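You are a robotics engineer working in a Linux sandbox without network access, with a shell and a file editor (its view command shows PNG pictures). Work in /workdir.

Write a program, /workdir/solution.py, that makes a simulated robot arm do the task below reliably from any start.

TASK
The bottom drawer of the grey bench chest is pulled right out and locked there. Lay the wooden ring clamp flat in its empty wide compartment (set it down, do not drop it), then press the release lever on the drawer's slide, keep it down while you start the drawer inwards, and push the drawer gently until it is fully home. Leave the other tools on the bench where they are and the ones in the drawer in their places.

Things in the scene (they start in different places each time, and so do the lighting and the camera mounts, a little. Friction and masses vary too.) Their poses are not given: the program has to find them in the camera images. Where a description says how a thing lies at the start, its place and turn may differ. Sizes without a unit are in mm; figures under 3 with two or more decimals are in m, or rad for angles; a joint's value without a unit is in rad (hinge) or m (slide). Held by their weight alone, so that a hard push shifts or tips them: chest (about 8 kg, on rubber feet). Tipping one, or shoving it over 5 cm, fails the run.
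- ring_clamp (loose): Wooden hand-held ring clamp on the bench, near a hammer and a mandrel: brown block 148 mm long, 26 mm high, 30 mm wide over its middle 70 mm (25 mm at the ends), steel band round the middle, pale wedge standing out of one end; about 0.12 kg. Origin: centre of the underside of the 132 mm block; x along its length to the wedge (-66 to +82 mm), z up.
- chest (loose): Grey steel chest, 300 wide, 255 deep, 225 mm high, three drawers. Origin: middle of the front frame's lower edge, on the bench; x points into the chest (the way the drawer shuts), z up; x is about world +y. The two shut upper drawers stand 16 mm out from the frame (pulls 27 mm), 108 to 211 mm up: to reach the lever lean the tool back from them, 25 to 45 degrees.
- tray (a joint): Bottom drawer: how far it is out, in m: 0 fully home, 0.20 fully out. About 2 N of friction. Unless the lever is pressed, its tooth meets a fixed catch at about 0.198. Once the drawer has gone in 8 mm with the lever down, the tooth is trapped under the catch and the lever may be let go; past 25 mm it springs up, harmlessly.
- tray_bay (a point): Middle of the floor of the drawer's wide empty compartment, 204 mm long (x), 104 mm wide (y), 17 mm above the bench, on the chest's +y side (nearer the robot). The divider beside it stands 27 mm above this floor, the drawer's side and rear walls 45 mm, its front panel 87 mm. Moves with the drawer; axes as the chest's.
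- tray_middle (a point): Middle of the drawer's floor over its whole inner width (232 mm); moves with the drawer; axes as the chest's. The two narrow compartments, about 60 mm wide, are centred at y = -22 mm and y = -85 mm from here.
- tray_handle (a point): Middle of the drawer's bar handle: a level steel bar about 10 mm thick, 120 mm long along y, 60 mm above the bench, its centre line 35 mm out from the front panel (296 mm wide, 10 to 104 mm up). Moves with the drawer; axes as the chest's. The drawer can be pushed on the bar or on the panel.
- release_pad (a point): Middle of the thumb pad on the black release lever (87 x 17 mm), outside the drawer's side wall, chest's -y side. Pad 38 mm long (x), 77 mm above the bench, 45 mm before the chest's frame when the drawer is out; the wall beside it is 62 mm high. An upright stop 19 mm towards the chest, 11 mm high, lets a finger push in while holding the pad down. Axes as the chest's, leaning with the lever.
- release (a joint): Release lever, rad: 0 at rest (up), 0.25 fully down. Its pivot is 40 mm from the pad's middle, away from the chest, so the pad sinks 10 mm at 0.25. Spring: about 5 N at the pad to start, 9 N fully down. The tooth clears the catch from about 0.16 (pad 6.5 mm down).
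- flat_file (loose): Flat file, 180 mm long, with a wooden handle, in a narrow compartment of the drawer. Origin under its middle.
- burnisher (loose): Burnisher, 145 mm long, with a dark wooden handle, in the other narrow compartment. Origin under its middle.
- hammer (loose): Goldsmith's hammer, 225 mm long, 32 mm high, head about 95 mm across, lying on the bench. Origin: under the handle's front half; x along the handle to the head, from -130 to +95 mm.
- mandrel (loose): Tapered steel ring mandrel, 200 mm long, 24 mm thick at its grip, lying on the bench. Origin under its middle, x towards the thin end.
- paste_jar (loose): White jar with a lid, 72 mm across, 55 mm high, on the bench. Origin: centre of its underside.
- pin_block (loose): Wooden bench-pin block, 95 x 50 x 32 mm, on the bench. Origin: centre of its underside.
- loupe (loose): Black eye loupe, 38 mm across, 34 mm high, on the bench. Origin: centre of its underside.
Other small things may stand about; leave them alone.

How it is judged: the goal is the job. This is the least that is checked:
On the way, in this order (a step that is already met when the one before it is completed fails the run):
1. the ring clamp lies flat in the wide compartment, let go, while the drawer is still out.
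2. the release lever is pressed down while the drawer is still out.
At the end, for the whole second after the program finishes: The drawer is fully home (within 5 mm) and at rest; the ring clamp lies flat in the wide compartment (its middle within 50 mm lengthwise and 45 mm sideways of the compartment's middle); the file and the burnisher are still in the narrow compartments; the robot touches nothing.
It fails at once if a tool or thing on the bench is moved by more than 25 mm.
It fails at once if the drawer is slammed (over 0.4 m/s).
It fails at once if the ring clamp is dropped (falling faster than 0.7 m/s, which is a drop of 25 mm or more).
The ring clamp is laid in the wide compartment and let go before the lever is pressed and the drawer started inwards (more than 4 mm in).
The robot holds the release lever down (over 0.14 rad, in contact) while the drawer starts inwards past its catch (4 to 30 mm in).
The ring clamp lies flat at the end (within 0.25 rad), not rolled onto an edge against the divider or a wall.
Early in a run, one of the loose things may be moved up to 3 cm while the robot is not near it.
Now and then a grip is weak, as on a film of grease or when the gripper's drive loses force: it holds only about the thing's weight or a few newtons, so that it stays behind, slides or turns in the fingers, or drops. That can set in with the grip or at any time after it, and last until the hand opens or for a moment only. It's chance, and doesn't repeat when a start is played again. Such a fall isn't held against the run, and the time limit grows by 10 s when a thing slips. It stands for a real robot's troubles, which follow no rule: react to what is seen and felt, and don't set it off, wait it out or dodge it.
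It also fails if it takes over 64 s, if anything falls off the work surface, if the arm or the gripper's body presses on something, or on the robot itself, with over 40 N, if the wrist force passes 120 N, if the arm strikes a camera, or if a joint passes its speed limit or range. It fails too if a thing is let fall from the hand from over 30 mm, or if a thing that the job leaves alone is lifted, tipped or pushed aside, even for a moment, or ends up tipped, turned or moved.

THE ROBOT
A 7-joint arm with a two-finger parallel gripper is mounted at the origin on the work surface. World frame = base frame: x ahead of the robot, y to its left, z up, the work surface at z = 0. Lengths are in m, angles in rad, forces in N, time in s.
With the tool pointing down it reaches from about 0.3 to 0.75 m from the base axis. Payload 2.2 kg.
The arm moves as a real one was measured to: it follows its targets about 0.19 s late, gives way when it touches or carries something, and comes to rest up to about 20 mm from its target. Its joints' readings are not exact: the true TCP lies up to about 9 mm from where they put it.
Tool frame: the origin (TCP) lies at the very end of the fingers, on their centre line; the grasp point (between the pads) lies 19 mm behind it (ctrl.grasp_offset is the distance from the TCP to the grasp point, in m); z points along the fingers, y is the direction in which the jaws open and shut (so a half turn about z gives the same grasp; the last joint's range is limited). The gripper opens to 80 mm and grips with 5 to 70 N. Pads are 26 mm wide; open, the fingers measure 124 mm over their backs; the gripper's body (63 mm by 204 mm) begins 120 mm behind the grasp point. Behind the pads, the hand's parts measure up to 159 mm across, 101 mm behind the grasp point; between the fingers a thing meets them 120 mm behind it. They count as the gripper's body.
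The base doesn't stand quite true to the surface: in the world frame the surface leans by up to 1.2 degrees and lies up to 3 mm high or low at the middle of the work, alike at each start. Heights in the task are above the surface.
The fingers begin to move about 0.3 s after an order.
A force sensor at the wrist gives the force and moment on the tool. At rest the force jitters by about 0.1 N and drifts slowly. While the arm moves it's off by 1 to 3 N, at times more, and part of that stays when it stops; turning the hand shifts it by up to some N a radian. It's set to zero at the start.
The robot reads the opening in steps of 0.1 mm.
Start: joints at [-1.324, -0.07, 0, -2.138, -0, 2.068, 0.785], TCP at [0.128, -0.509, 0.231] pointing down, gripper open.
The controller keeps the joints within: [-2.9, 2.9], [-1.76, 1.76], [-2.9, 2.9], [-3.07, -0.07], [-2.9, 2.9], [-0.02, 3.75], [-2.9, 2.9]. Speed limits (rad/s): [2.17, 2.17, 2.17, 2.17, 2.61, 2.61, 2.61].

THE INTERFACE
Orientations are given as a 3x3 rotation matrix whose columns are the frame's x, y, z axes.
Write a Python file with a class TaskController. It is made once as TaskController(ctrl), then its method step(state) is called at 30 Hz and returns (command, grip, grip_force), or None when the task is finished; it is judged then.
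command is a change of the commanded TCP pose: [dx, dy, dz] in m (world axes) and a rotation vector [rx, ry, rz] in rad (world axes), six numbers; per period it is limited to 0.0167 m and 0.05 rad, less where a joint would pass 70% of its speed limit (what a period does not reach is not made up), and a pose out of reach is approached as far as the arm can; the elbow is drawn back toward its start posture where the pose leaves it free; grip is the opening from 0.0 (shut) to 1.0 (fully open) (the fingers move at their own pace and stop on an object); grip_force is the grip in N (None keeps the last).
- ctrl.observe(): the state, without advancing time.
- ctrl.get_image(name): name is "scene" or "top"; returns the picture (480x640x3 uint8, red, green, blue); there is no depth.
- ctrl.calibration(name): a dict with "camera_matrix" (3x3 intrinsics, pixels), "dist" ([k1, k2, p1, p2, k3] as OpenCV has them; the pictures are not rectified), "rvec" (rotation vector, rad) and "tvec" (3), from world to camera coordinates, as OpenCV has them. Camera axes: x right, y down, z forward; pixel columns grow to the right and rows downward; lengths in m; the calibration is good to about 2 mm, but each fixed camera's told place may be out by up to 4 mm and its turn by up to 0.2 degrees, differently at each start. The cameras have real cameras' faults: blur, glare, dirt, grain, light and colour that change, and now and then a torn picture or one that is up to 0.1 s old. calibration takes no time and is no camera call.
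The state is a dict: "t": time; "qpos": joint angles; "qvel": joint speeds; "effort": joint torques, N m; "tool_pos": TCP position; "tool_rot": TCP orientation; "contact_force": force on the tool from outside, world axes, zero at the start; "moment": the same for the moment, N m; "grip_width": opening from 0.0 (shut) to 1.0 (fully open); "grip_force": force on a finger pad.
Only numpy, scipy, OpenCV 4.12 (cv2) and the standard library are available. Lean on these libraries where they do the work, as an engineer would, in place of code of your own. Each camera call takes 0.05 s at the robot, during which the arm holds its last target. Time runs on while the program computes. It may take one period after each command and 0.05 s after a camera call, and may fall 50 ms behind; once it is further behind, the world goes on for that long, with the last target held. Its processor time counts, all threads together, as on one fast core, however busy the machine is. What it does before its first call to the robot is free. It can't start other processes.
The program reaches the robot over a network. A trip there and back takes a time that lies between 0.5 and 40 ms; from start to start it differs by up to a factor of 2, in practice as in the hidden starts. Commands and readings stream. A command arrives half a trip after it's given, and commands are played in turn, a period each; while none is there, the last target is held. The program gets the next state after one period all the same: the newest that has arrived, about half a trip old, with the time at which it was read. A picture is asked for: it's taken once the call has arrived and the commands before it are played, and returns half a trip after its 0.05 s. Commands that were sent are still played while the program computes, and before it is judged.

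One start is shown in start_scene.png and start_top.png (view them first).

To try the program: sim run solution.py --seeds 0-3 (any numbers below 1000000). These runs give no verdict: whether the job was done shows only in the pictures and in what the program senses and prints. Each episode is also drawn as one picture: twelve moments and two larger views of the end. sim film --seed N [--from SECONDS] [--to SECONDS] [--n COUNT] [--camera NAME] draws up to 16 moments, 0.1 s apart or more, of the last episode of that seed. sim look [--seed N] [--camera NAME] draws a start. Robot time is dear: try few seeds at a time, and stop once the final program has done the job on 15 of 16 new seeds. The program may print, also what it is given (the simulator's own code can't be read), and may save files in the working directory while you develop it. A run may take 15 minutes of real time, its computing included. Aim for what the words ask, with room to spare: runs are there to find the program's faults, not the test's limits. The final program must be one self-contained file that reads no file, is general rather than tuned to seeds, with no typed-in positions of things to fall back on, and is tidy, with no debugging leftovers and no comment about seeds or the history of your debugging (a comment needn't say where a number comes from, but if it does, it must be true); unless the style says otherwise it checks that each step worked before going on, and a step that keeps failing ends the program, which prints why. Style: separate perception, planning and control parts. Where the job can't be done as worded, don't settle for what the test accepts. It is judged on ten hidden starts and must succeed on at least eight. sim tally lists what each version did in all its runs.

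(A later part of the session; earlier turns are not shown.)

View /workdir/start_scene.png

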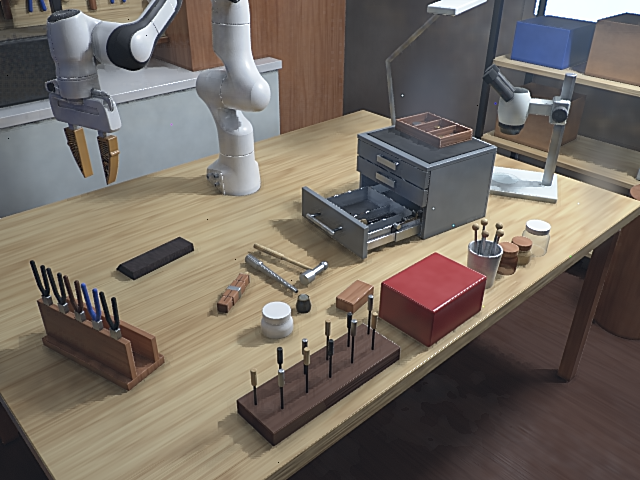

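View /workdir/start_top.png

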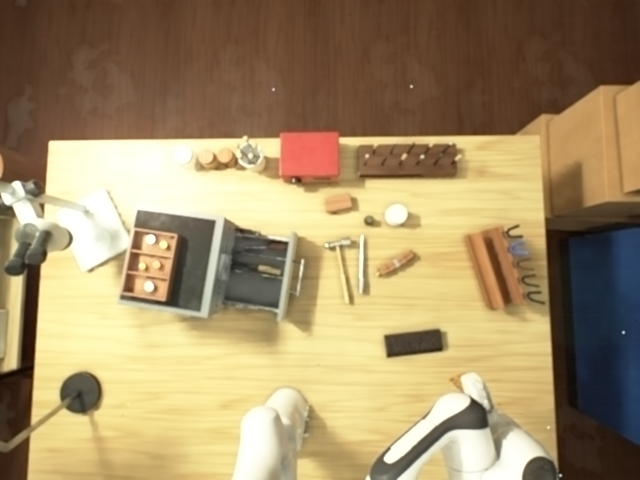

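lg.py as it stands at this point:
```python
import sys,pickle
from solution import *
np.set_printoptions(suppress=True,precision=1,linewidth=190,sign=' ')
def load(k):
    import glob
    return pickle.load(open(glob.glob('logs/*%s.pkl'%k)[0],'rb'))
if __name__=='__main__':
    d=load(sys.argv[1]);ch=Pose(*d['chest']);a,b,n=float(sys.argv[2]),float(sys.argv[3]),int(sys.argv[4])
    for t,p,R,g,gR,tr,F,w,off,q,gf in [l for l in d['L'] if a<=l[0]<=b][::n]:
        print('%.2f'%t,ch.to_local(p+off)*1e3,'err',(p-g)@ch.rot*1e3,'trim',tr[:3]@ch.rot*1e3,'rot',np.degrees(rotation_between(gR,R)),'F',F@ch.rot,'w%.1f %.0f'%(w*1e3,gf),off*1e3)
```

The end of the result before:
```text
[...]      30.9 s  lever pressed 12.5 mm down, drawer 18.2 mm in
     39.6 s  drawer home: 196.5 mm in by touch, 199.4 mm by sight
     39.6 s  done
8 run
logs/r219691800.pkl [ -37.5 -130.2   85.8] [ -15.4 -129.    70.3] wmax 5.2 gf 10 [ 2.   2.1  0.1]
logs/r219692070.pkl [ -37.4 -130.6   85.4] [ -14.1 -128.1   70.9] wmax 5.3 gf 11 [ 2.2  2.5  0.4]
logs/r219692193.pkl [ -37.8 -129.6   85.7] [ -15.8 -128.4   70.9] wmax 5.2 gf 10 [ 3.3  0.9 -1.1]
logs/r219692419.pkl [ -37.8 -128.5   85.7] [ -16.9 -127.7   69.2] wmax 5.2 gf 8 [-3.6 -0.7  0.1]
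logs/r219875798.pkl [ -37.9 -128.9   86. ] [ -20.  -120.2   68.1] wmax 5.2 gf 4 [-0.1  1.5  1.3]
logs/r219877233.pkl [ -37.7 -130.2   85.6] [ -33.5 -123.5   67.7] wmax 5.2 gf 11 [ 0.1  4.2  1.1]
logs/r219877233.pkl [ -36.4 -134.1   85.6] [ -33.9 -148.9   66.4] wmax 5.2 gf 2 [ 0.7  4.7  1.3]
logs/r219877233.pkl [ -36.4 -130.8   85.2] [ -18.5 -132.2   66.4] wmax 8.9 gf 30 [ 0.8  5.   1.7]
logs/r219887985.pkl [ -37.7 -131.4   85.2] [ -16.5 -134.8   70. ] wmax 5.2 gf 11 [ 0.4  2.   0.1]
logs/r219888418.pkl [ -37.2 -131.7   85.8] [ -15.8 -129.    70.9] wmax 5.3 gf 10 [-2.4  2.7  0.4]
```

```bash
cd /workdir; f(){ python3 lg.py $@ | sed 's/rot \[[^]]*\]//' | cut -c1-118; }; f 7233 28.0 30.1 2; echo; f 7233 36.2 38.1 2; echo; f 7233 44.3 48.3 4; echo; f 5798 38.6 42.2 3; echo; f 7985 28 31.6 4
```

```text
28.02 [ -37.7 -130.1   84.7] err [ 0.1  0.2  6.5] trim [-1.  -0.  -1.5]  F [-2.5  1.4  0.1] w5.0 0 [ 0.1  4.2  1.1]
28.09 [ -37.6 -130.2   83.5] err [ 0.2  0.2  7. ] trim [-1.  -0.1 -1.5]  F [-2.5  1.5  1.1] w5.0 1 [ 0.1  4.2  1.1]
28.16 [ -37.5 -130.3   83.1] err [ 0.3  0.   8.5] trim [-1.  -0.1 -1.5]  F [-2.7  1.5  1.8] w5.0 1 [ 0.1  4.2  1.1]
28.23 [ -37.5 -130.5   83. ] err [ 0.4 -0.2 10.7] trim [-1.1 -0.1 -1.5]  F [-2.7  1.8  2. ] w5.0 1 [ 0.1  4.2  1.1]
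28.29 [ -37.5 -130.6   82.7] err [ 0.3 -0.3 12.8] trim [-1.1 -0.1 -1.5]  F [-2.9  1.9  2.6] w5.0 2 [ 0.1  4.2  1.1]
28.36 [ -37.5 -130.6   82.2] err [ 0.4 -0.4 14.7] trim [-1.2 -0.1 -1.5]  F [-2.9  1.6  3.3] w5.0 2 [ 0.1  4.2  1.1]
28.43 [ -37.4 -130.5   81.4] err [ 0.5 -0.4 16.2] trim [-1.2 -0.1 -1.5]  F [-2.7  1.7  3.9] w5.0 2 [ 0.1  4.2  1.1]
28.49 [ -37.  -129.6   80. ] err [ 0.9 -0.1 17.1] trim [-1.4 -0.1 -1.5]  F [-3.   5.4  4.5] w5.0 4 [ 0.1  4.2  1.1]
28.56 [ -36.5 -127.9   78.1] err [  1.4   0.7  17.6] trim [-1.6 -0.1 -1.5]  F [-3.7  3.7  6.8] w5.0 5 [ 0.1  4.2  1.1]
28.62 [ -36.6 -127.9   77.4] err [  1.3   0.2  19.2] trim [-1.8 -0.1 -1.5]  F [-3.4  3.6  6.6] w5.2 5 [ 0.1  4.2  1.1]
28.69 [ -36.8 -127.9   77. ] err [ 1.2 -0.4 21.1] trim [-1.9 -0.1 -1.5]  F [-3.3  3.7  7.7] w5.2 5 [ 0.1  4.2  1.1]
28.76 [ -36.7 -127.8   76.6] err [ 1.2 -1.1 23. ] trim [-2.1 -0.1 -1.5]  F [-3.7  3.7  8.8] w5.2 6 [ 0.1  4.2  1.1]
28.82 [ -36.7 -127.8   76.3] err [ 1.3 -1.7 25.1] trim [-2.3 -0.1 -1.5]  F [-3.5  3.8  9.3] w5.2 6 [ 0.1  4.2  1.1]
28.89 [ -36.7 -127.7   76. ] err [ 1.3 -2.2 27.1] trim [-2.5 -0.1 -1.5]  F [-3.6  3.6 10.3] w5.2 6 [ 0.1  4.2  1.1]
28.96 [ -36.6 -127.7   75.7] err [ 1.3 -2.8 29.1] trim [-2.7 -0.1 -1.5]  F [-3.6  3.5 11.1] w5.2 7 [ 0.1  4.2  1.1]
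29.02 [ -36.6 -127.6   75.4] err [ 1.4 -3.4 31.2] trim [-2.9 -0.1 -1.5]  F [-3.8  3.8 12.3] w5.2 7 [ 0.1  4.2  1.1]
29.09 [ -36.6 -127.6   75.1] err [ 1.4 -4.  33.2] trim [-3.1 -0.1 -1.5]  F [-4.   3.8 13.3] w5.2 7 [ 0.1  4.2  1.1]
29.16 [ -36.6 -127.5   74.8] err [ 1.4 -4.6 35.2] trim [-3.3 -0.1 -1.5]  F [-4.1  3.7 14.6] w5.2 8 [ 0.1  4.2  1.1]
29.23 [ -36.6 -127.5   74.5] err [ 1.4 -5.3 37.3] trim [-3.5 -0.1 -1.5]  F [-4.1  3.7 15.3] w5.2 8 [ 0.1  4.2  1.1]
29.29 [ -36.6 -127.5   74.2] err [ 1.5 -5.9 39.3] trim [-3.7 -0.1 -1.5]  F [-3.9  3.8 16.3] w5.2 8 [ 0.1  4.2  1.1]
29.36 [ -36.5 -127.5   73.9] err [ 1.5 -6.5 41.3] trim [-3.9 -0.1 -1.5]  F [-4.   3.7 16.9] w5.2 9 [ 0.1  4.2  1.1]
29.43 [ -36.5 -127.4   73.4] err [ 1.5 -7.2 43.2] trim [-4.1 -0.1 -1.5]  F [-4.   3.7 18. ] w5.2 9 [ 0.1  4.2  1.1]
29.49 [ -36.4 -127.4   72.9] err [ 1.6 -7.7 45. ] trim [-4.3 -0.1 -1.5]  F [-3.7  3.2 18.1] w5.2 9 [ 0.1  4.2  1.1]
29.56 [ -36.1 -126.5   69.4] err [ 2.  -7.  42.2] trim [-4.6 -0.1 -1.5]  F [ 0.4  0.8  9.5] w5.2 5 [ 0.1  4.2  1.1]
29.62 [ -35.1 -125.7   65.2] err [ 3.  -6.6 36.9] trim [-5.  -0.1 -1.5]  F [-4.5  7.8 25.5] w5.0 20 [ 0.1  4.2  1.1]
29.69 [ -33.9 -124.1   64.8] err [ 0.5  0.6 -0. ] trim [-5.1 -0.1 -1.4]  F [-4.4  7.7 23.1] w5.0 21 [ 0.1  4.2  1.1]
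29.76 [ -33.4 -123.8   64.9] err [ 1.1  0.9  0.1] trim [-5.2 -0.3 -1.5]  F [-4.2  7.  21.4] w4.9 21 [ 0.1  4.2  1.1]
29.82 [ -33.3 -124.    66. ] err [ 1.2  0.8  1.2] trim [-5.4 -0.4 -1.6]  F [-3.5  7.8 10.8] w4.9 17 [ 0.1  4.2  1.1]
29.89 [ -33.5 -123.6   67.3] err [ 1.   1.2  2.5] trim [-5.6 -0.6 -2. ]  F [-1.8  6.2  5.7] w4.9 12 [ 0.1  4.2  1.1]
29.96 [ -33.5 -123.4   68.1] err [ 0.2 -0.  -0.2] trim [-5.7 -0.7 -2.2]  F [-1.5  5.6  5.7] w4.9 11 [ 0.1  4.2  1.1]

36.21 [ -36.5 -135.8   75.7] err [ 0.5 -0.7 17. ] trim [ 3.2 -3.   0.5]  F [-2.9  1.4  5.4] w5.0 3 [ 0.7  4.7  1.3]
36.27 [ -36.5 -135.8   75.3] err [ 0.4 -0.7 18.9] trim [ 3.1 -3.   0.5]  F [-2.8  1.3  6. ] w5.0 3 [ 0.7  4.7  1.3]
36.34 [ -36.4 -135.7   74.4] err [ 0.6 -0.6 20.4] trim [ 3.1 -3.   0.5]  F [-3.1  1.1  6.8] w5.0 4 [ 0.7  4.7  1.3]
36.41 [ -36.2 -135.7   73.3] err [ 0.8 -0.5 21.6] trim [ 3.  -3.   0.5]  F [-2.8  1.5  6.9] w5.0 4 [ 0.7  4.7  1.3]
36.48 [ -35.9 -135.7   71.9] err [ 1.1 -0.5 22.5] trim [ 2.8 -3.   0.5]  F [-2.7  1.4  6.8] w5.0 4 [ 0.7  4.7  1.3]
36.54 [ -35.7 -135.8   70.4] err [ 1.3 -0.5 23.4] trim [ 2.6 -3.   0.5]  F [-3.   1.4  7.4] w5.0 4 [ 0.7  4.7  1.3]
36.61 [ -35.5 -136.1   69.5] err [ 1.5 -0.9 24.8] trim [ 2.4 -3.   0.5]  F [-3.7  2.4 10.5] w5.2 5 [ 0.7  4.7  1.3]
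36.67 [ -35.7 -136.2   69.2] err [ 1.4 -1.5 26.8] trim [ 2.2 -3.   0.5]  F [-3.7  3.  11.6] w5.2 6 [ 0.7  4.7  1.3]
36.74 [ -35.6 -136.2   69. ] err [ 1.4 -1.9 28.9] trim [ 2.  -3.   0.5]  F [-3.8  3.2 12.2] w5.2 6 [ 0.7  4.7  1.3]
36.81 [ -35.7 -136.2   68.8] err [ 1.4 -2.4 31. ] trim [ 1.8 -3.   0.5]  F [-3.9  3.3 13.1] w5.2 6 [ 0.7  4.7  1.3]
36.88 [ -35.7 -136.2   68.5] err [ 1.4 -3.  33.1] trim [ 1.6 -3.   0.5]  F [-4.   3.3 14.2] w5.2 7 [ 0.7  4.7  1.3]
36.94 [ -35.7 -136.2   68.2] err [ 1.4 -3.6 35.2] trim [ 1.3 -3.   0.5]  F [-4.4  3.5 15.5] w5.2 7 [ 0.7  4.7  1.3]
37.01 [ -35.7 -136.2   68. ] err [ 1.4 -4.2 37.2] trim [ 1.1 -3.   0.5]  F [-4.3  3.7 16.3] w5.2 8 [ 0.7  4.7  1.3]
37.08 [ -35.7 -136.2   67.8] err [ 1.4 -4.9 39.4] trim [ 0.9 -3.   0.5]  F [-4.3  3.7 17. ] w5.2 8 [ 0.7  4.7  1.3]
37.14 [ -35.7 -136.1   67.5] err [ 1.4 -5.6 41.5] trim [ 0.7 -3.   0.5]  F [-4.5  3.7 18.4] w5.2 9 [ 0.7  4.7  1.3]
37.21 [ -35.6 -136.1   67.4] err [ 1.6 -6.3 43.7] trim [ 0.5 -3.   0.5]  F [-4.4  3.9 19. ] w5.2 9 [ 0.7  4.7  1.3]
37.27 [ -35.4 -136.1   67.2] err [ 1.7 -6.9 45.8] trim [ 0.3 -3.   0.5]  F [-4.7  3.6 19.9] w5.2 10 [ 0.7  4.7  1.3]
37.34 [ -35.2 -136.    67.1] err [ 2.  -7.5 48. ] trim [ 0.  -3.   0.5]  F [-4.6  3.5 21. ] w5.2 10 [ 0.7  4.7  1.3]
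37.41 [ -34.9 -136.    66.9] err [ 2.3 -8.  50.2] trim [-0.3 -3.   0.6]  F [-4.6  3.3 21.8] w5.2 10 [ 0.7  4.7  1.3]
37.48 [ -34.5 -135.9   66.8] err [ 2.7 -8.5 52.4] trim [-0.7 -3.   0.6]  F [-4.5  3.2 22.3] w5.2 11 [ 0.7  4.7  1.3]
37.54 [ -34.2 -135.9   66.5] err [ 3.  -9.1 54.5] trim [-1.1 -3.   0.6]  F [-4.6  3.4 23.8] w5.2 11 [ 0.7  4.7  1.3]
37.61 [ -33.9 -135.9   66.4] err [ 3.3 -9.4 56.7] trim [-1.6 -3.   0.6]  F [-0.6  0.8 20.2] w5.2 15 [ 0.7  4.7  1.3]
37.67 [ -33.8 -139.1   65.3] err [ 0.  0.  0.] trim [-1.9 -3.   0.6]  F [-4.3  0.9 24.8] w5.0 18 [ 0.7  4.7  1.3]
37.74 [ -34.2 -143.9   63.7] err [-0.3 -4.8 -1.6] trim [-1.9 -2.5  0.7]  F [-2.  -4.5 20. ] w4.9 9 [ 0.7  4.7  1.3]
37.81 [ -33.7 -146.7   62. ] err [ 0.1 -7.5 -3.3] trim [-1.8 -1.3  1.3]  F [-3.2 -0.3 19.7] w4.9 8 [ 0.7  4.7  1.3]
37.88 [ -33.6 -148.4   63.5] err [ 0.2 -9.3 -1.8] trim [-1.9 -0.   1.6]  F [-2.4  1.3  8.1] w5.0 4 [ 0.7  4.7  1.3]
37.94 [ -33.9 -148.9   66.4] err [-0.  -9.8  1.1] trim [-1.8  1.3  1.6]  F [-2.8  1.   5.9] w5.0 2 [ 0.7  4.7  1.3]

44.31 [ -34.8 -128.7   72.1] err [ 2.  -3.7 20.4] trim [ 5.  -8.2  1.3]  F [-4.4  4.5  6.8] w5.2 5 [ 0.8  5.   1.7]
44.44 [ -34.3 -128.7   70.4] err [ 2.5 -5.5 23.4] trim [ 4.3 -8.2  1.3]  F [-5.1  5.2  9.8] w5.2 6 [ 0.8  5.   1.7]
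44.58 [ -33.5 -128.6   70.3] err [ 3.3 -7.3 27.9] trim [ 3.4 -8.2  1.3]  F [-4.5  4.6 11.1] w5.2 6 [ 0.8  5.   1.7]
44.71 [ -33.  -128.5   69.8] err [ 3.9 -9.  32. ] trim [ 2.2 -8.2  1.3]  F [-4.6  4.7 13.5] w5.2 7 [ 0.8  5.   1.7]
44.84 [ -32.7 -128.4   69.4] err [  4.2 -10.6  36.3] trim [ 0.9 -8.2  1.3]  F [-4.4  4.6 15.2] w5.2 8 [ 0.8  5.   1.7]
44.98 [ -32.7 -128.3   69. ] err [  4.2 -12.2  40.6] trim [-0.5 -8.2  1.3]  F [-4.4  4.6 17.1] w5.2 9 [ 0.8  5.   1.7]
45.11 [ -32.8 -128.2   68.7] err [  4.1 -13.8  45. ] trim [-1.8 -8.2  1.4]  F [-4.3  4.3 18.3] w5.2 9 [ 0.8  5.   1.7]
45.24 [ -32.9 -128.2   68.3] err [  4.1 -15.3  49.2] trim [-3.1 -8.2  1.4]  F [-4.2  4.5 20.9] w5.2 10 [ 0.8  5.   1.7
45.38 [ -33.  -128.1   67.8] err [  4.  -16.8  53.4] trim [-4.3 -8.2  1.4]  F [-4.   4.4 22.6] w5.2 11 [ 0.8  5.   1.7
45.51 [ -33.1 -128.1   67.4] err [  4.  -18.3  57.7] trim [-5.5 -8.2  1.4]  F [-4.   4.4 24.6] w5.2 12 [ 0.8  5.   1.7
45.64 [ -33.1 -128.1   67.1] err [  3.9 -19.8  62.1] trim [-6.7 -8.2  1.4]  F [-3.7  4.3 26.4] w5.2 13 [ 0.8  5.   1.7
45.77 [ -33.4 -128.6   66.5] err [  3.7 -21.6  66.1] trim [-7.9 -8.2  1.5]  F [-0.5 -0.3 22.7] w5.3 24 [ 0.8  5.   1.7
45.91 [ -33.4 -131.6   65.3] err [  3.6 -24.1  61. ] trim [-9.  -8.2  1.5]  F [-2.8  1.4 29.3] w8.9 30 [ 0.8  5.   1.7
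46.04 [ -33.5 -131.7   65.4] err [  3.6 -24.1  57. ] trim [-10.1  -8.2   1.5]  F [-2.7  2.  28.9] w8.9 30 [ 0.8  5.   
46.17 [ -33.5 -131.8   65.5] err [  3.5 -24.6  53.1] trim [-11.1  -8.2   1.6]  F [-2.8  2.8 28.1] w8.9 30 [ 0.8  5.   
46.31 [ -33.5 -131.9   65.6] err [  2.9 -25.5  49.2] trim [-12.   -8.2   1.6]  F [-2.7  3.3 26.9] w8.9 30 [ 0.8  5.   
46.44 [ -33.6 -131.9   65.8] err [  0.  -26.4  45.4] trim [-12.   -8.2   1.6]  F [-1.2  2.8 24.9] w8.7 30 [ 0.8  5.   
46.58 [ -33.5 -131.7   66. ] err [ -2.6 -26.1  41.6] trim [-12.   -8.2   1.6]  F [-1.2  0.8 21.5] w8.6 30 [ 0.8  5.   
46.71 [ -33.4 -131.7   66.1] err [ -5.1 -25.4  37.9] trim [-12.   -8.2   1.6]  F [-1.8  0.4 20.2] w8.5 30 [ 0.8  5.   
46.84 [ -33.2 -131.7   66.2] err [ -7.7 -24.6  35.3] trim [-12.   -8.2   1.6]  F [-3.1  0.2 18.1] w8.3 30 [ 0.8  5.   
46.98 [ -33.1 -131.7   66.3] err [-10.2 -23.8  33.4] trim [-12.   -8.2   1.6]  F [-4.   0.4 17.3] w8.3 30 [ 0.8  5.   
47.11 [ -33.  -131.7   66.3] err [-12.7 -23.1  32.1] trim [-12.   -8.2   1.6]  F [-4.8  0.3 16.1] w8.2 30 [ 0.8  5.   
47.24 [ -32.3 -131.7   66.4] err [-14.7 -22.2  31.7] trim [-12.   -8.2   1.5]  F [-4.8 -0.  14.2] w8.1 30 [ 0.8  5.   
47.38 [ -31.  -131.6   66.7] err [-16.1 -20.6  32.7] trim [-12.   -8.2   1.5]  F [-4.7 -1.5 12.2] w7.9 30 [ 0.8  5.   
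47.51 [ -29.6 -131.7   66.7] err [-17.4 -18.8  34.2] trim [-12.   -8.2   1.5]  F [-4.6 -0.6 12.5] w7.8 30 [ 0.8  5.   
47.64 [ -27.5 -131.9   66.5] err [-18.  -18.1  34.6] trim [-12.   -8.2   1.5]  F [-5.1  0.6 14.3] w7.9 30 [ 0.8  5.   
47.77 [ -24.6 -132.    66.4] err [-17.7 -17.7  34.3] trim [-12.   -8.2   1.4]  F [-4.8  1.2 15.3] w8.1 30 [ 0.8  5.   
47.91 [ -21.7 -132.1   66.4] err [-17.4 -17.7  33.8] trim [-12.   -8.2   1.4]  F [-4.3  1.7 15.4] w8.1 30 [ 0.8  5.   
48.04 [ -19.2 -132.1   66.4] err [ -5.6 -17.6  33.2] trim [-9.9 -8.4  1.4]  F [-4.6  1.5 15.4] w8.1 30 [ 0.8  5.   1.7
48.17 [ -18.5 -132.2   66.4] err [ -4.8 -17.7  32.6] trim [-7.3 -8.5  1.4]  F [-2.9  2.  15.7] w8.1 30 [ 0.8  5.   1.7

38.62 [ -37.9 -128.9   86. ] err [-0.4  1.5  6.9] trim [-0.8  2.2  1.2]  F [ 1.2 -0.6  0.4] w5.0 0 [-0.1  1.5  1.3]
38.72 [ -37.8 -128.5   84.8] err [-0.3  1.9  8.2] trim [-0.7  1.8  1.2]  F [ 0.8 -0.8  1.4] w5.0 1 [-0.1  1.5  1.3]
38.82 [ -37.7 -128.2   84.3] err [-0.1  2.2 10.2] trim [-0.6  1.2  1.2]  F [ 0.7 -0.4  1.7] w5.0 1 [-0.1  1.5  1.3]
38.92 [ -37.6 -128.1   83.7] err [-0.1  2.2 12.4] trim [-0.6  0.8  1.2]  F [ 0.7 -0.1  2.7] w5.0 1 [-0.1  1.5  1.3]
39.02 [ -37.5 -128.1   83. ] err [  0.1   1.8  15.3] trim [-0.6  0.8  1.2]  F [ 0.2  0.   3.3] w5.0 2 [-0.1  1.5  1.3]
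39.12 [ -37.3 -128.1   81.9] err [  0.2   1.6  17.7] trim [-0.6  0.8  1.2]  F [ 0.6 -0.1  3.8] w5.0 2 [-0.1  1.5  1.3]
39.22 [ -36.9 -128.    80. ] err [  0.7   1.3  19.3] trim [-0.7  0.8  1.2]  F [ 0.8 -0.2  4.8] w5.0 2 [-0.1  1.5  1.3]
39.32 [ -36.6 -128.    78.2] err [  1.   1.  21.] trim [-0.9  0.8  1.2]  F [ 0.2  0.   6.6] w5.0 3 [-0.1  1.5  1.3]
39.42 [ -36.7 -127.9   77. ] err [  0.9   0.6  23.3] trim [-1.1  0.8  1.2]  F [ 0.2  0.3  7.9] w5.0 4 [-0.1  1.5  1.3]
39.52 [ -36.7 -127.9   76.4] err [  0.9   0.1  26.2] trim [-1.3  0.8  1.2]  F [ 0.3  0.5  9.3] w5.0 4 [-0.1  1.5  1.3]
39.62 [ -36.7 -127.9   75.9] err [ 1.  -0.5 29.2] trim [-1.5  0.8  1.2]  F [  0.1   0.4  10.3] w5.0 5 [-0.1  1.5  1.3]
39.72 [ -36.6 -127.9   75.3] err [ 1.  -1.  32.1] trim [-1.7  0.8  1.2]  F [-0.1  0.6 11.8] w5.0 6 [-0.1  1.5  1.3]
39.82 [ -36.6 -127.9   74.7] err [ 1.1 -1.8 35. ] trim [-2.   0.8  1.2]  F [-0.2  1.  13.4] w5.0 6 [-0.1  1.5  1.3]
39.92 [ -36.6 -127.9   74.2] err [ 1.1 -2.6 38. ] trim [-2.2  0.8  1.2]  F [-0.3  1.4 14.2] w5.0 7 [-0.1  1.5  1.3]
40.02 [ -36.5 -127.8   73.5] err [ 1.2 -3.6 40.8] trim [-2.4  0.8  1.2]  F [-0.2  1.3 15.7] w5.2 8 [-0.1  1.5  1.3]
40.12 [ -36.4 -127.7   71.9] err [ 1.3 -4.4 39.5] trim [-2.7  0.8  1.2]  F [ 2.3 -0.1  9.1] w5.0 5 [-0.1  1.5  1.3]
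40.22 [ -35.4 -127.7   65.3] err [ 2.3 -5.2 34. ] trim [-3.1  0.8  1.2]  F [-3.2  8.9 21.5] w5.0 17 [-0.1  1.5  1.3]
40.32 [ -34.1 -125.2   64.6] err [ 3.6 -6.3 30.9] trim [-3.9  0.8  1.2]  F [-0.2  6.  19.8] w4.9 20 [-0.1  1.5  1.3]
40.42 [ -34.  -124.9   64.7] err [ 3.7 -8.6 29.3] trim [-4.8  0.8  1.2]  F [  0.1   4.1  18.5] w4.9 19 [-0.1  1.5  1.3
40.52 [ -34.  -124.4   64.9] err [ 3.7 -9.7 28.5] trim [-5.7  0.8  1.3]  F [  1.1   1.4  16.3] w4.9 18 [-0.1  1.5  1.3
40.62 [ -34.1 -124.2   65. ] err [  1.6 -10.2  28.6] trim [-5.7  0.8  1.3]  F [  1.6   0.3  15.3] w4.9 17 [-0.1  1.5  
40.72 [ -34.  -124.1   65. ] err [ -0.4 -10.5  28.7] trim [-5.7  0.8  1.3]  F [ 1.4 -0.1 15. ] w4.9 17 [-0.1  1.5  1.3
40.82 [ -33.9 -124.1   65. ] err [ -2.2 -10.8  28.8] trim [-5.7  0.8  1.3]  F [ 0.7 -0.  14.9] w4.9 17 [-0.1  1.5  1.3
40.92 [ -33.7 -124.    65. ] err [ -4.  -11.1  29. ] trim [-5.7  0.8  1.3]  F [ 0.2 -0.2 15.1] w4.9 17 [-0.1  1.5  1.3
41.02 [ -33.5 -124.    65. ] err [ -5.8 -11.4  29.1] trim [-5.7  0.8  1.3]  F [-0.5 -0.1 15.2] w4.9 17 [-0.1  1.5  1.3
41.12 [ -33.4 -124.    65. ] err [ -7.7 -11.7  29.1] trim [-5.7  0.8  1.3]  F [-1.  -0.2 15.2] w4.9 17 [-0.1  1.5  1.3
41.22 [ -32.7 -124.    65. ] err [ -9.  -11.9  29.3] trim [-5.7  0.8  1.3]  F [-1.2 -0.4 14.7] w4.9 17 [-0.1  1.5  1.3
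41.32 [ -31.4 -124.    65. ] err [ -9.7 -12.1  29.7] trim [-5.7  0.8  1.2]  F [-1.  -0.5 14.6] w4.9 16 [-0.1  1.5  1.3
41.42 [ -29.8 -123.9   65. ] err [-10.1 -12.1  30.2] trim [-5.7  0.8  1.2]  F [-1.1 -0.8 14. ] w4.9 16 [-0.1  1.5  1.3
41.52 [ -28.2 -123.9   65.1] err [-10.5 -12.   30.8] trim [-5.7  0.8  1.2]  F [-0.9 -1.  14. ] w4.9 16 [-0.1  1.5  1.3
41.62 [ -26.5 -123.8   65.1] err [-10.8 -11.9  31.2] trim [-5.7  0.8  1.2]  F [-1.3 -1.  14.6] w4.9 16 [-0.1  1.5  1.3
41.72 [ -24.8 -123.8   65. ] err [-11.1 -11.8  31.6] trim [-5.7  0.8  1.2]  F [-1.4 -1.2 14.5] w4.9 16 [-0.1  1.5  1.3
41.82 [ -22.2 -122.4   65. ] err [ 1.1  0.6  0.1] trim [-5.8  0.8  1.2]  F [-1.2  1.3 16.9] w4.8 14 [-0.1  1.5  1.3]
41.92 [ -19.1 -119.7   64.1] err [ 4.3  3.3 -0.8] trim [-6.6  0.1  1.3]  F [-0.5 -0.1 13.1] w4.9 6 [-0.1  1.5  1.3]
42.02 [ -19.7 -120.3   66.8] err [ 3.6  2.7  1.9] trim [-7.6 -0.6  1.1]  F [ 3.2  2.4  5.8] w5.0 4 [-0.1  1.5  1.3]

28.02 [ -37.3 -131.7   82.8] err [ 0.3 -2.5 17.1] trim [ 0.1 -2.7 -0.4]  F [ 4.7  0.6  6.3] w5.0 2 [ 0.4  2.   0.1]
28.15 [ -36.6 -131.7   80.6] err [ 1.  -3.2 19.5] trim [-0.1 -2.7 -0.4]  F [ 3.5  0.9  9.4] w5.0 4 [ 0.4  2.   0.1]
28.28 [ -36.8 -131.7   79.9] err [ 0.8 -4.2 23.5] trim [-0.4 -2.7 -0.4]  F [ 4.6  1.1  9.6] w5.0 4 [ 0.4  2.   0.1]
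28.42 [ -36.7 -131.7   78.9] err [ 0.9 -5.2 27.2] trim [-0.6 -2.7 -0.4]  F [  3.4   1.4  12.4] w5.0 5 [ 0.4  2.   0.1]
28.55 [ -36.7 -131.6   78.6] err [ 0.9 -6.3 31.5] trim [-0.9 -2.7 -0.4]  F [  3.5   1.5  14.1] w5.0 6 [ 0.4  2.   0.1]
28.68 [ -36.7 -131.6   78.1] err [ 0.9 -7.5 35.7] trim [-1.1 -2.7 -0.4]  F [  3.5   1.6  16.1] w5.0 7 [ 0.4  2.   0.1]
28.82 [ -36.8 -134.2   77.1] err [  0.9 -10.2  39.4] trim [-1.4 -2.7 -0.4]  F [ 4.4 -0.8 17.3] w5.2 9 [ 0.4  2.   0.1]
28.95 [ -36.5 -134.5   76.4] err [  1.2 -11.2  43.4] trim [-1.7 -2.7 -0.4]  F [  3.3   0.4  18.9] w5.2 10 [ 0.4  2.   
29.08 [ -36.4 -134.4   75.9] err [  1.3 -11.6  47.5] trim [-2.1 -2.7 -0.4]  F [  3.5   0.3  20.4] w5.2 10 [ 0.4  2.   
29.22 [ -35.1 -134.3   69.4] err [  2.6 -11.2  43.6] trim [-2.6 -2.7 -0.4]  F [ 2.4 -1.2 27.6] w5.2 15 [ 0.4  2.   0.1
29.35 [ -33.6 -134.7   69.5] err [  4.1 -13.4  40. ] trim [-3.8 -2.7 -0.4]  F [  3.8   2.1  23.5] w5.2 13 [ 0.4  2.   
29.48 [ -33.7 -134.7   69.6] err [  4.  -15.1  36.3] trim [-5.1 -2.7 -0.4]  F [  3.9   2.3  23.4] w5.2 13 [ 0.4  2.   
29.62 [ -33.7 -134.6   69.7] err [  4.  -16.4  33.2] trim [-6.4 -2.7 -0.4]  F [  4.6   1.3  22. ] w5.2 12 [ 0.4  2.   
29.75 [ -33.8 -134.5   69.8] err [  1.9 -17.   31.1] trim [-6.7 -2.7 -0.4]  F [ 5.5 -0.2 20. ] w5.2 12 [ 0.4  2.   0.1
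29.88 [ -33.7 -134.3   70. ] err [ -0.7 -16.6  30.2] trim [-6.7 -2.7 -0.4]  F [ 5.9 -1.8 18.2] w5.2 12 [ 0.4  2.   0.1
30.02 [ -33.6 -134.1   70.1] err [ -3.3 -15.5  30.1] trim [-6.7 -2.7 -0.4]  F [ 5.3 -2.5 17.3] w5.2 12 [ 0.4  2.   0.1
30.15 [ -33.5 -134.1   70.2] err [ -5.8 -14.2  30.4] trim [-6.7 -2.7 -0.4]  F [ 4.5 -2.3 16.6] w5.2 11 [ 0.4  2.   0.1
30.28 [ -33.4 -134.    70.3] err [ -8.4 -12.9  31.2] trim [-6.7 -2.7 -0.4]  F [ 4.1 -3.  15.5] w5.2 11 [ 0.4  2.   0.1
30.42 [ -33.2 -134.1   70.3] err [-10.9 -11.6  32.4] trim [-6.7 -2.7 -0.4]  F [ 3.5 -2.7 15.5] w5.2 11 [ 0.4  2.   0.1
30.55 [ -33.  -134.1   70.3] err [-13.4 -10.4  33.5] trim [-6.7 -2.7 -0.4]  F [ 2.7 -2.4 15.6] w5.2 10 [ 0.4  2.   0.1
30.68 [ -31.8 -134.3   70.1] err [-14.8  -9.8  33.9] trim [-6.7 -2.7 -0.4]  F [ 2.2 -1.6 16.7] w5.2 11 [ 0.4  2.   0.1
30.82 [ -29.  -134.5   70. ] err [-14.7  -9.5  34. ] trim [-6.7 -2.7 -0.4]  F [ 2.5 -1.  17.3] w5.2 11 [ 0.4  2.   0.1
30.95 [ -25.4 -134.5   70. ] err [-13.8  -9.4  34. ] trim [-6.7 -2.7 -0.4]  F [ 2.8 -1.  17.3] w5.2 11 [ 0.4  2.   0.1
31.08 [ -22.1 -134.6   70.1] err [-13.1  -9.1  34.1] trim [-6.7 -2.7 -0.5]  F [ 3.3 -1.5 17.1] w5.2 11 [ 0.4  2.   0.1
31.22 [ -19.3 -134.6   70.1] err [-4.9 -8.7 34.1] trim [-6.  -2.7 -0.5]  F [ 3.  -1.2 17.2] w5.2 11 [ 0.4  2.   0.1]
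31.35 [ -16.9 -134.7   70.1] err [-2.6 -8.4 34.2] trim [-3.6 -2.7 -0.5]  F [ 3.9 -1.1 17.3] w5.2 11 [ 0.4  2.   0.1]
31.48 [ -16.5 -134.8   70. ] err [-2.2 -8.6 33.9] trim [-2.3 -2.7 -0.5]  F [ 3.8 -0.2 17.9] w5.2 11 [ 0.4  2.   0.1]
```

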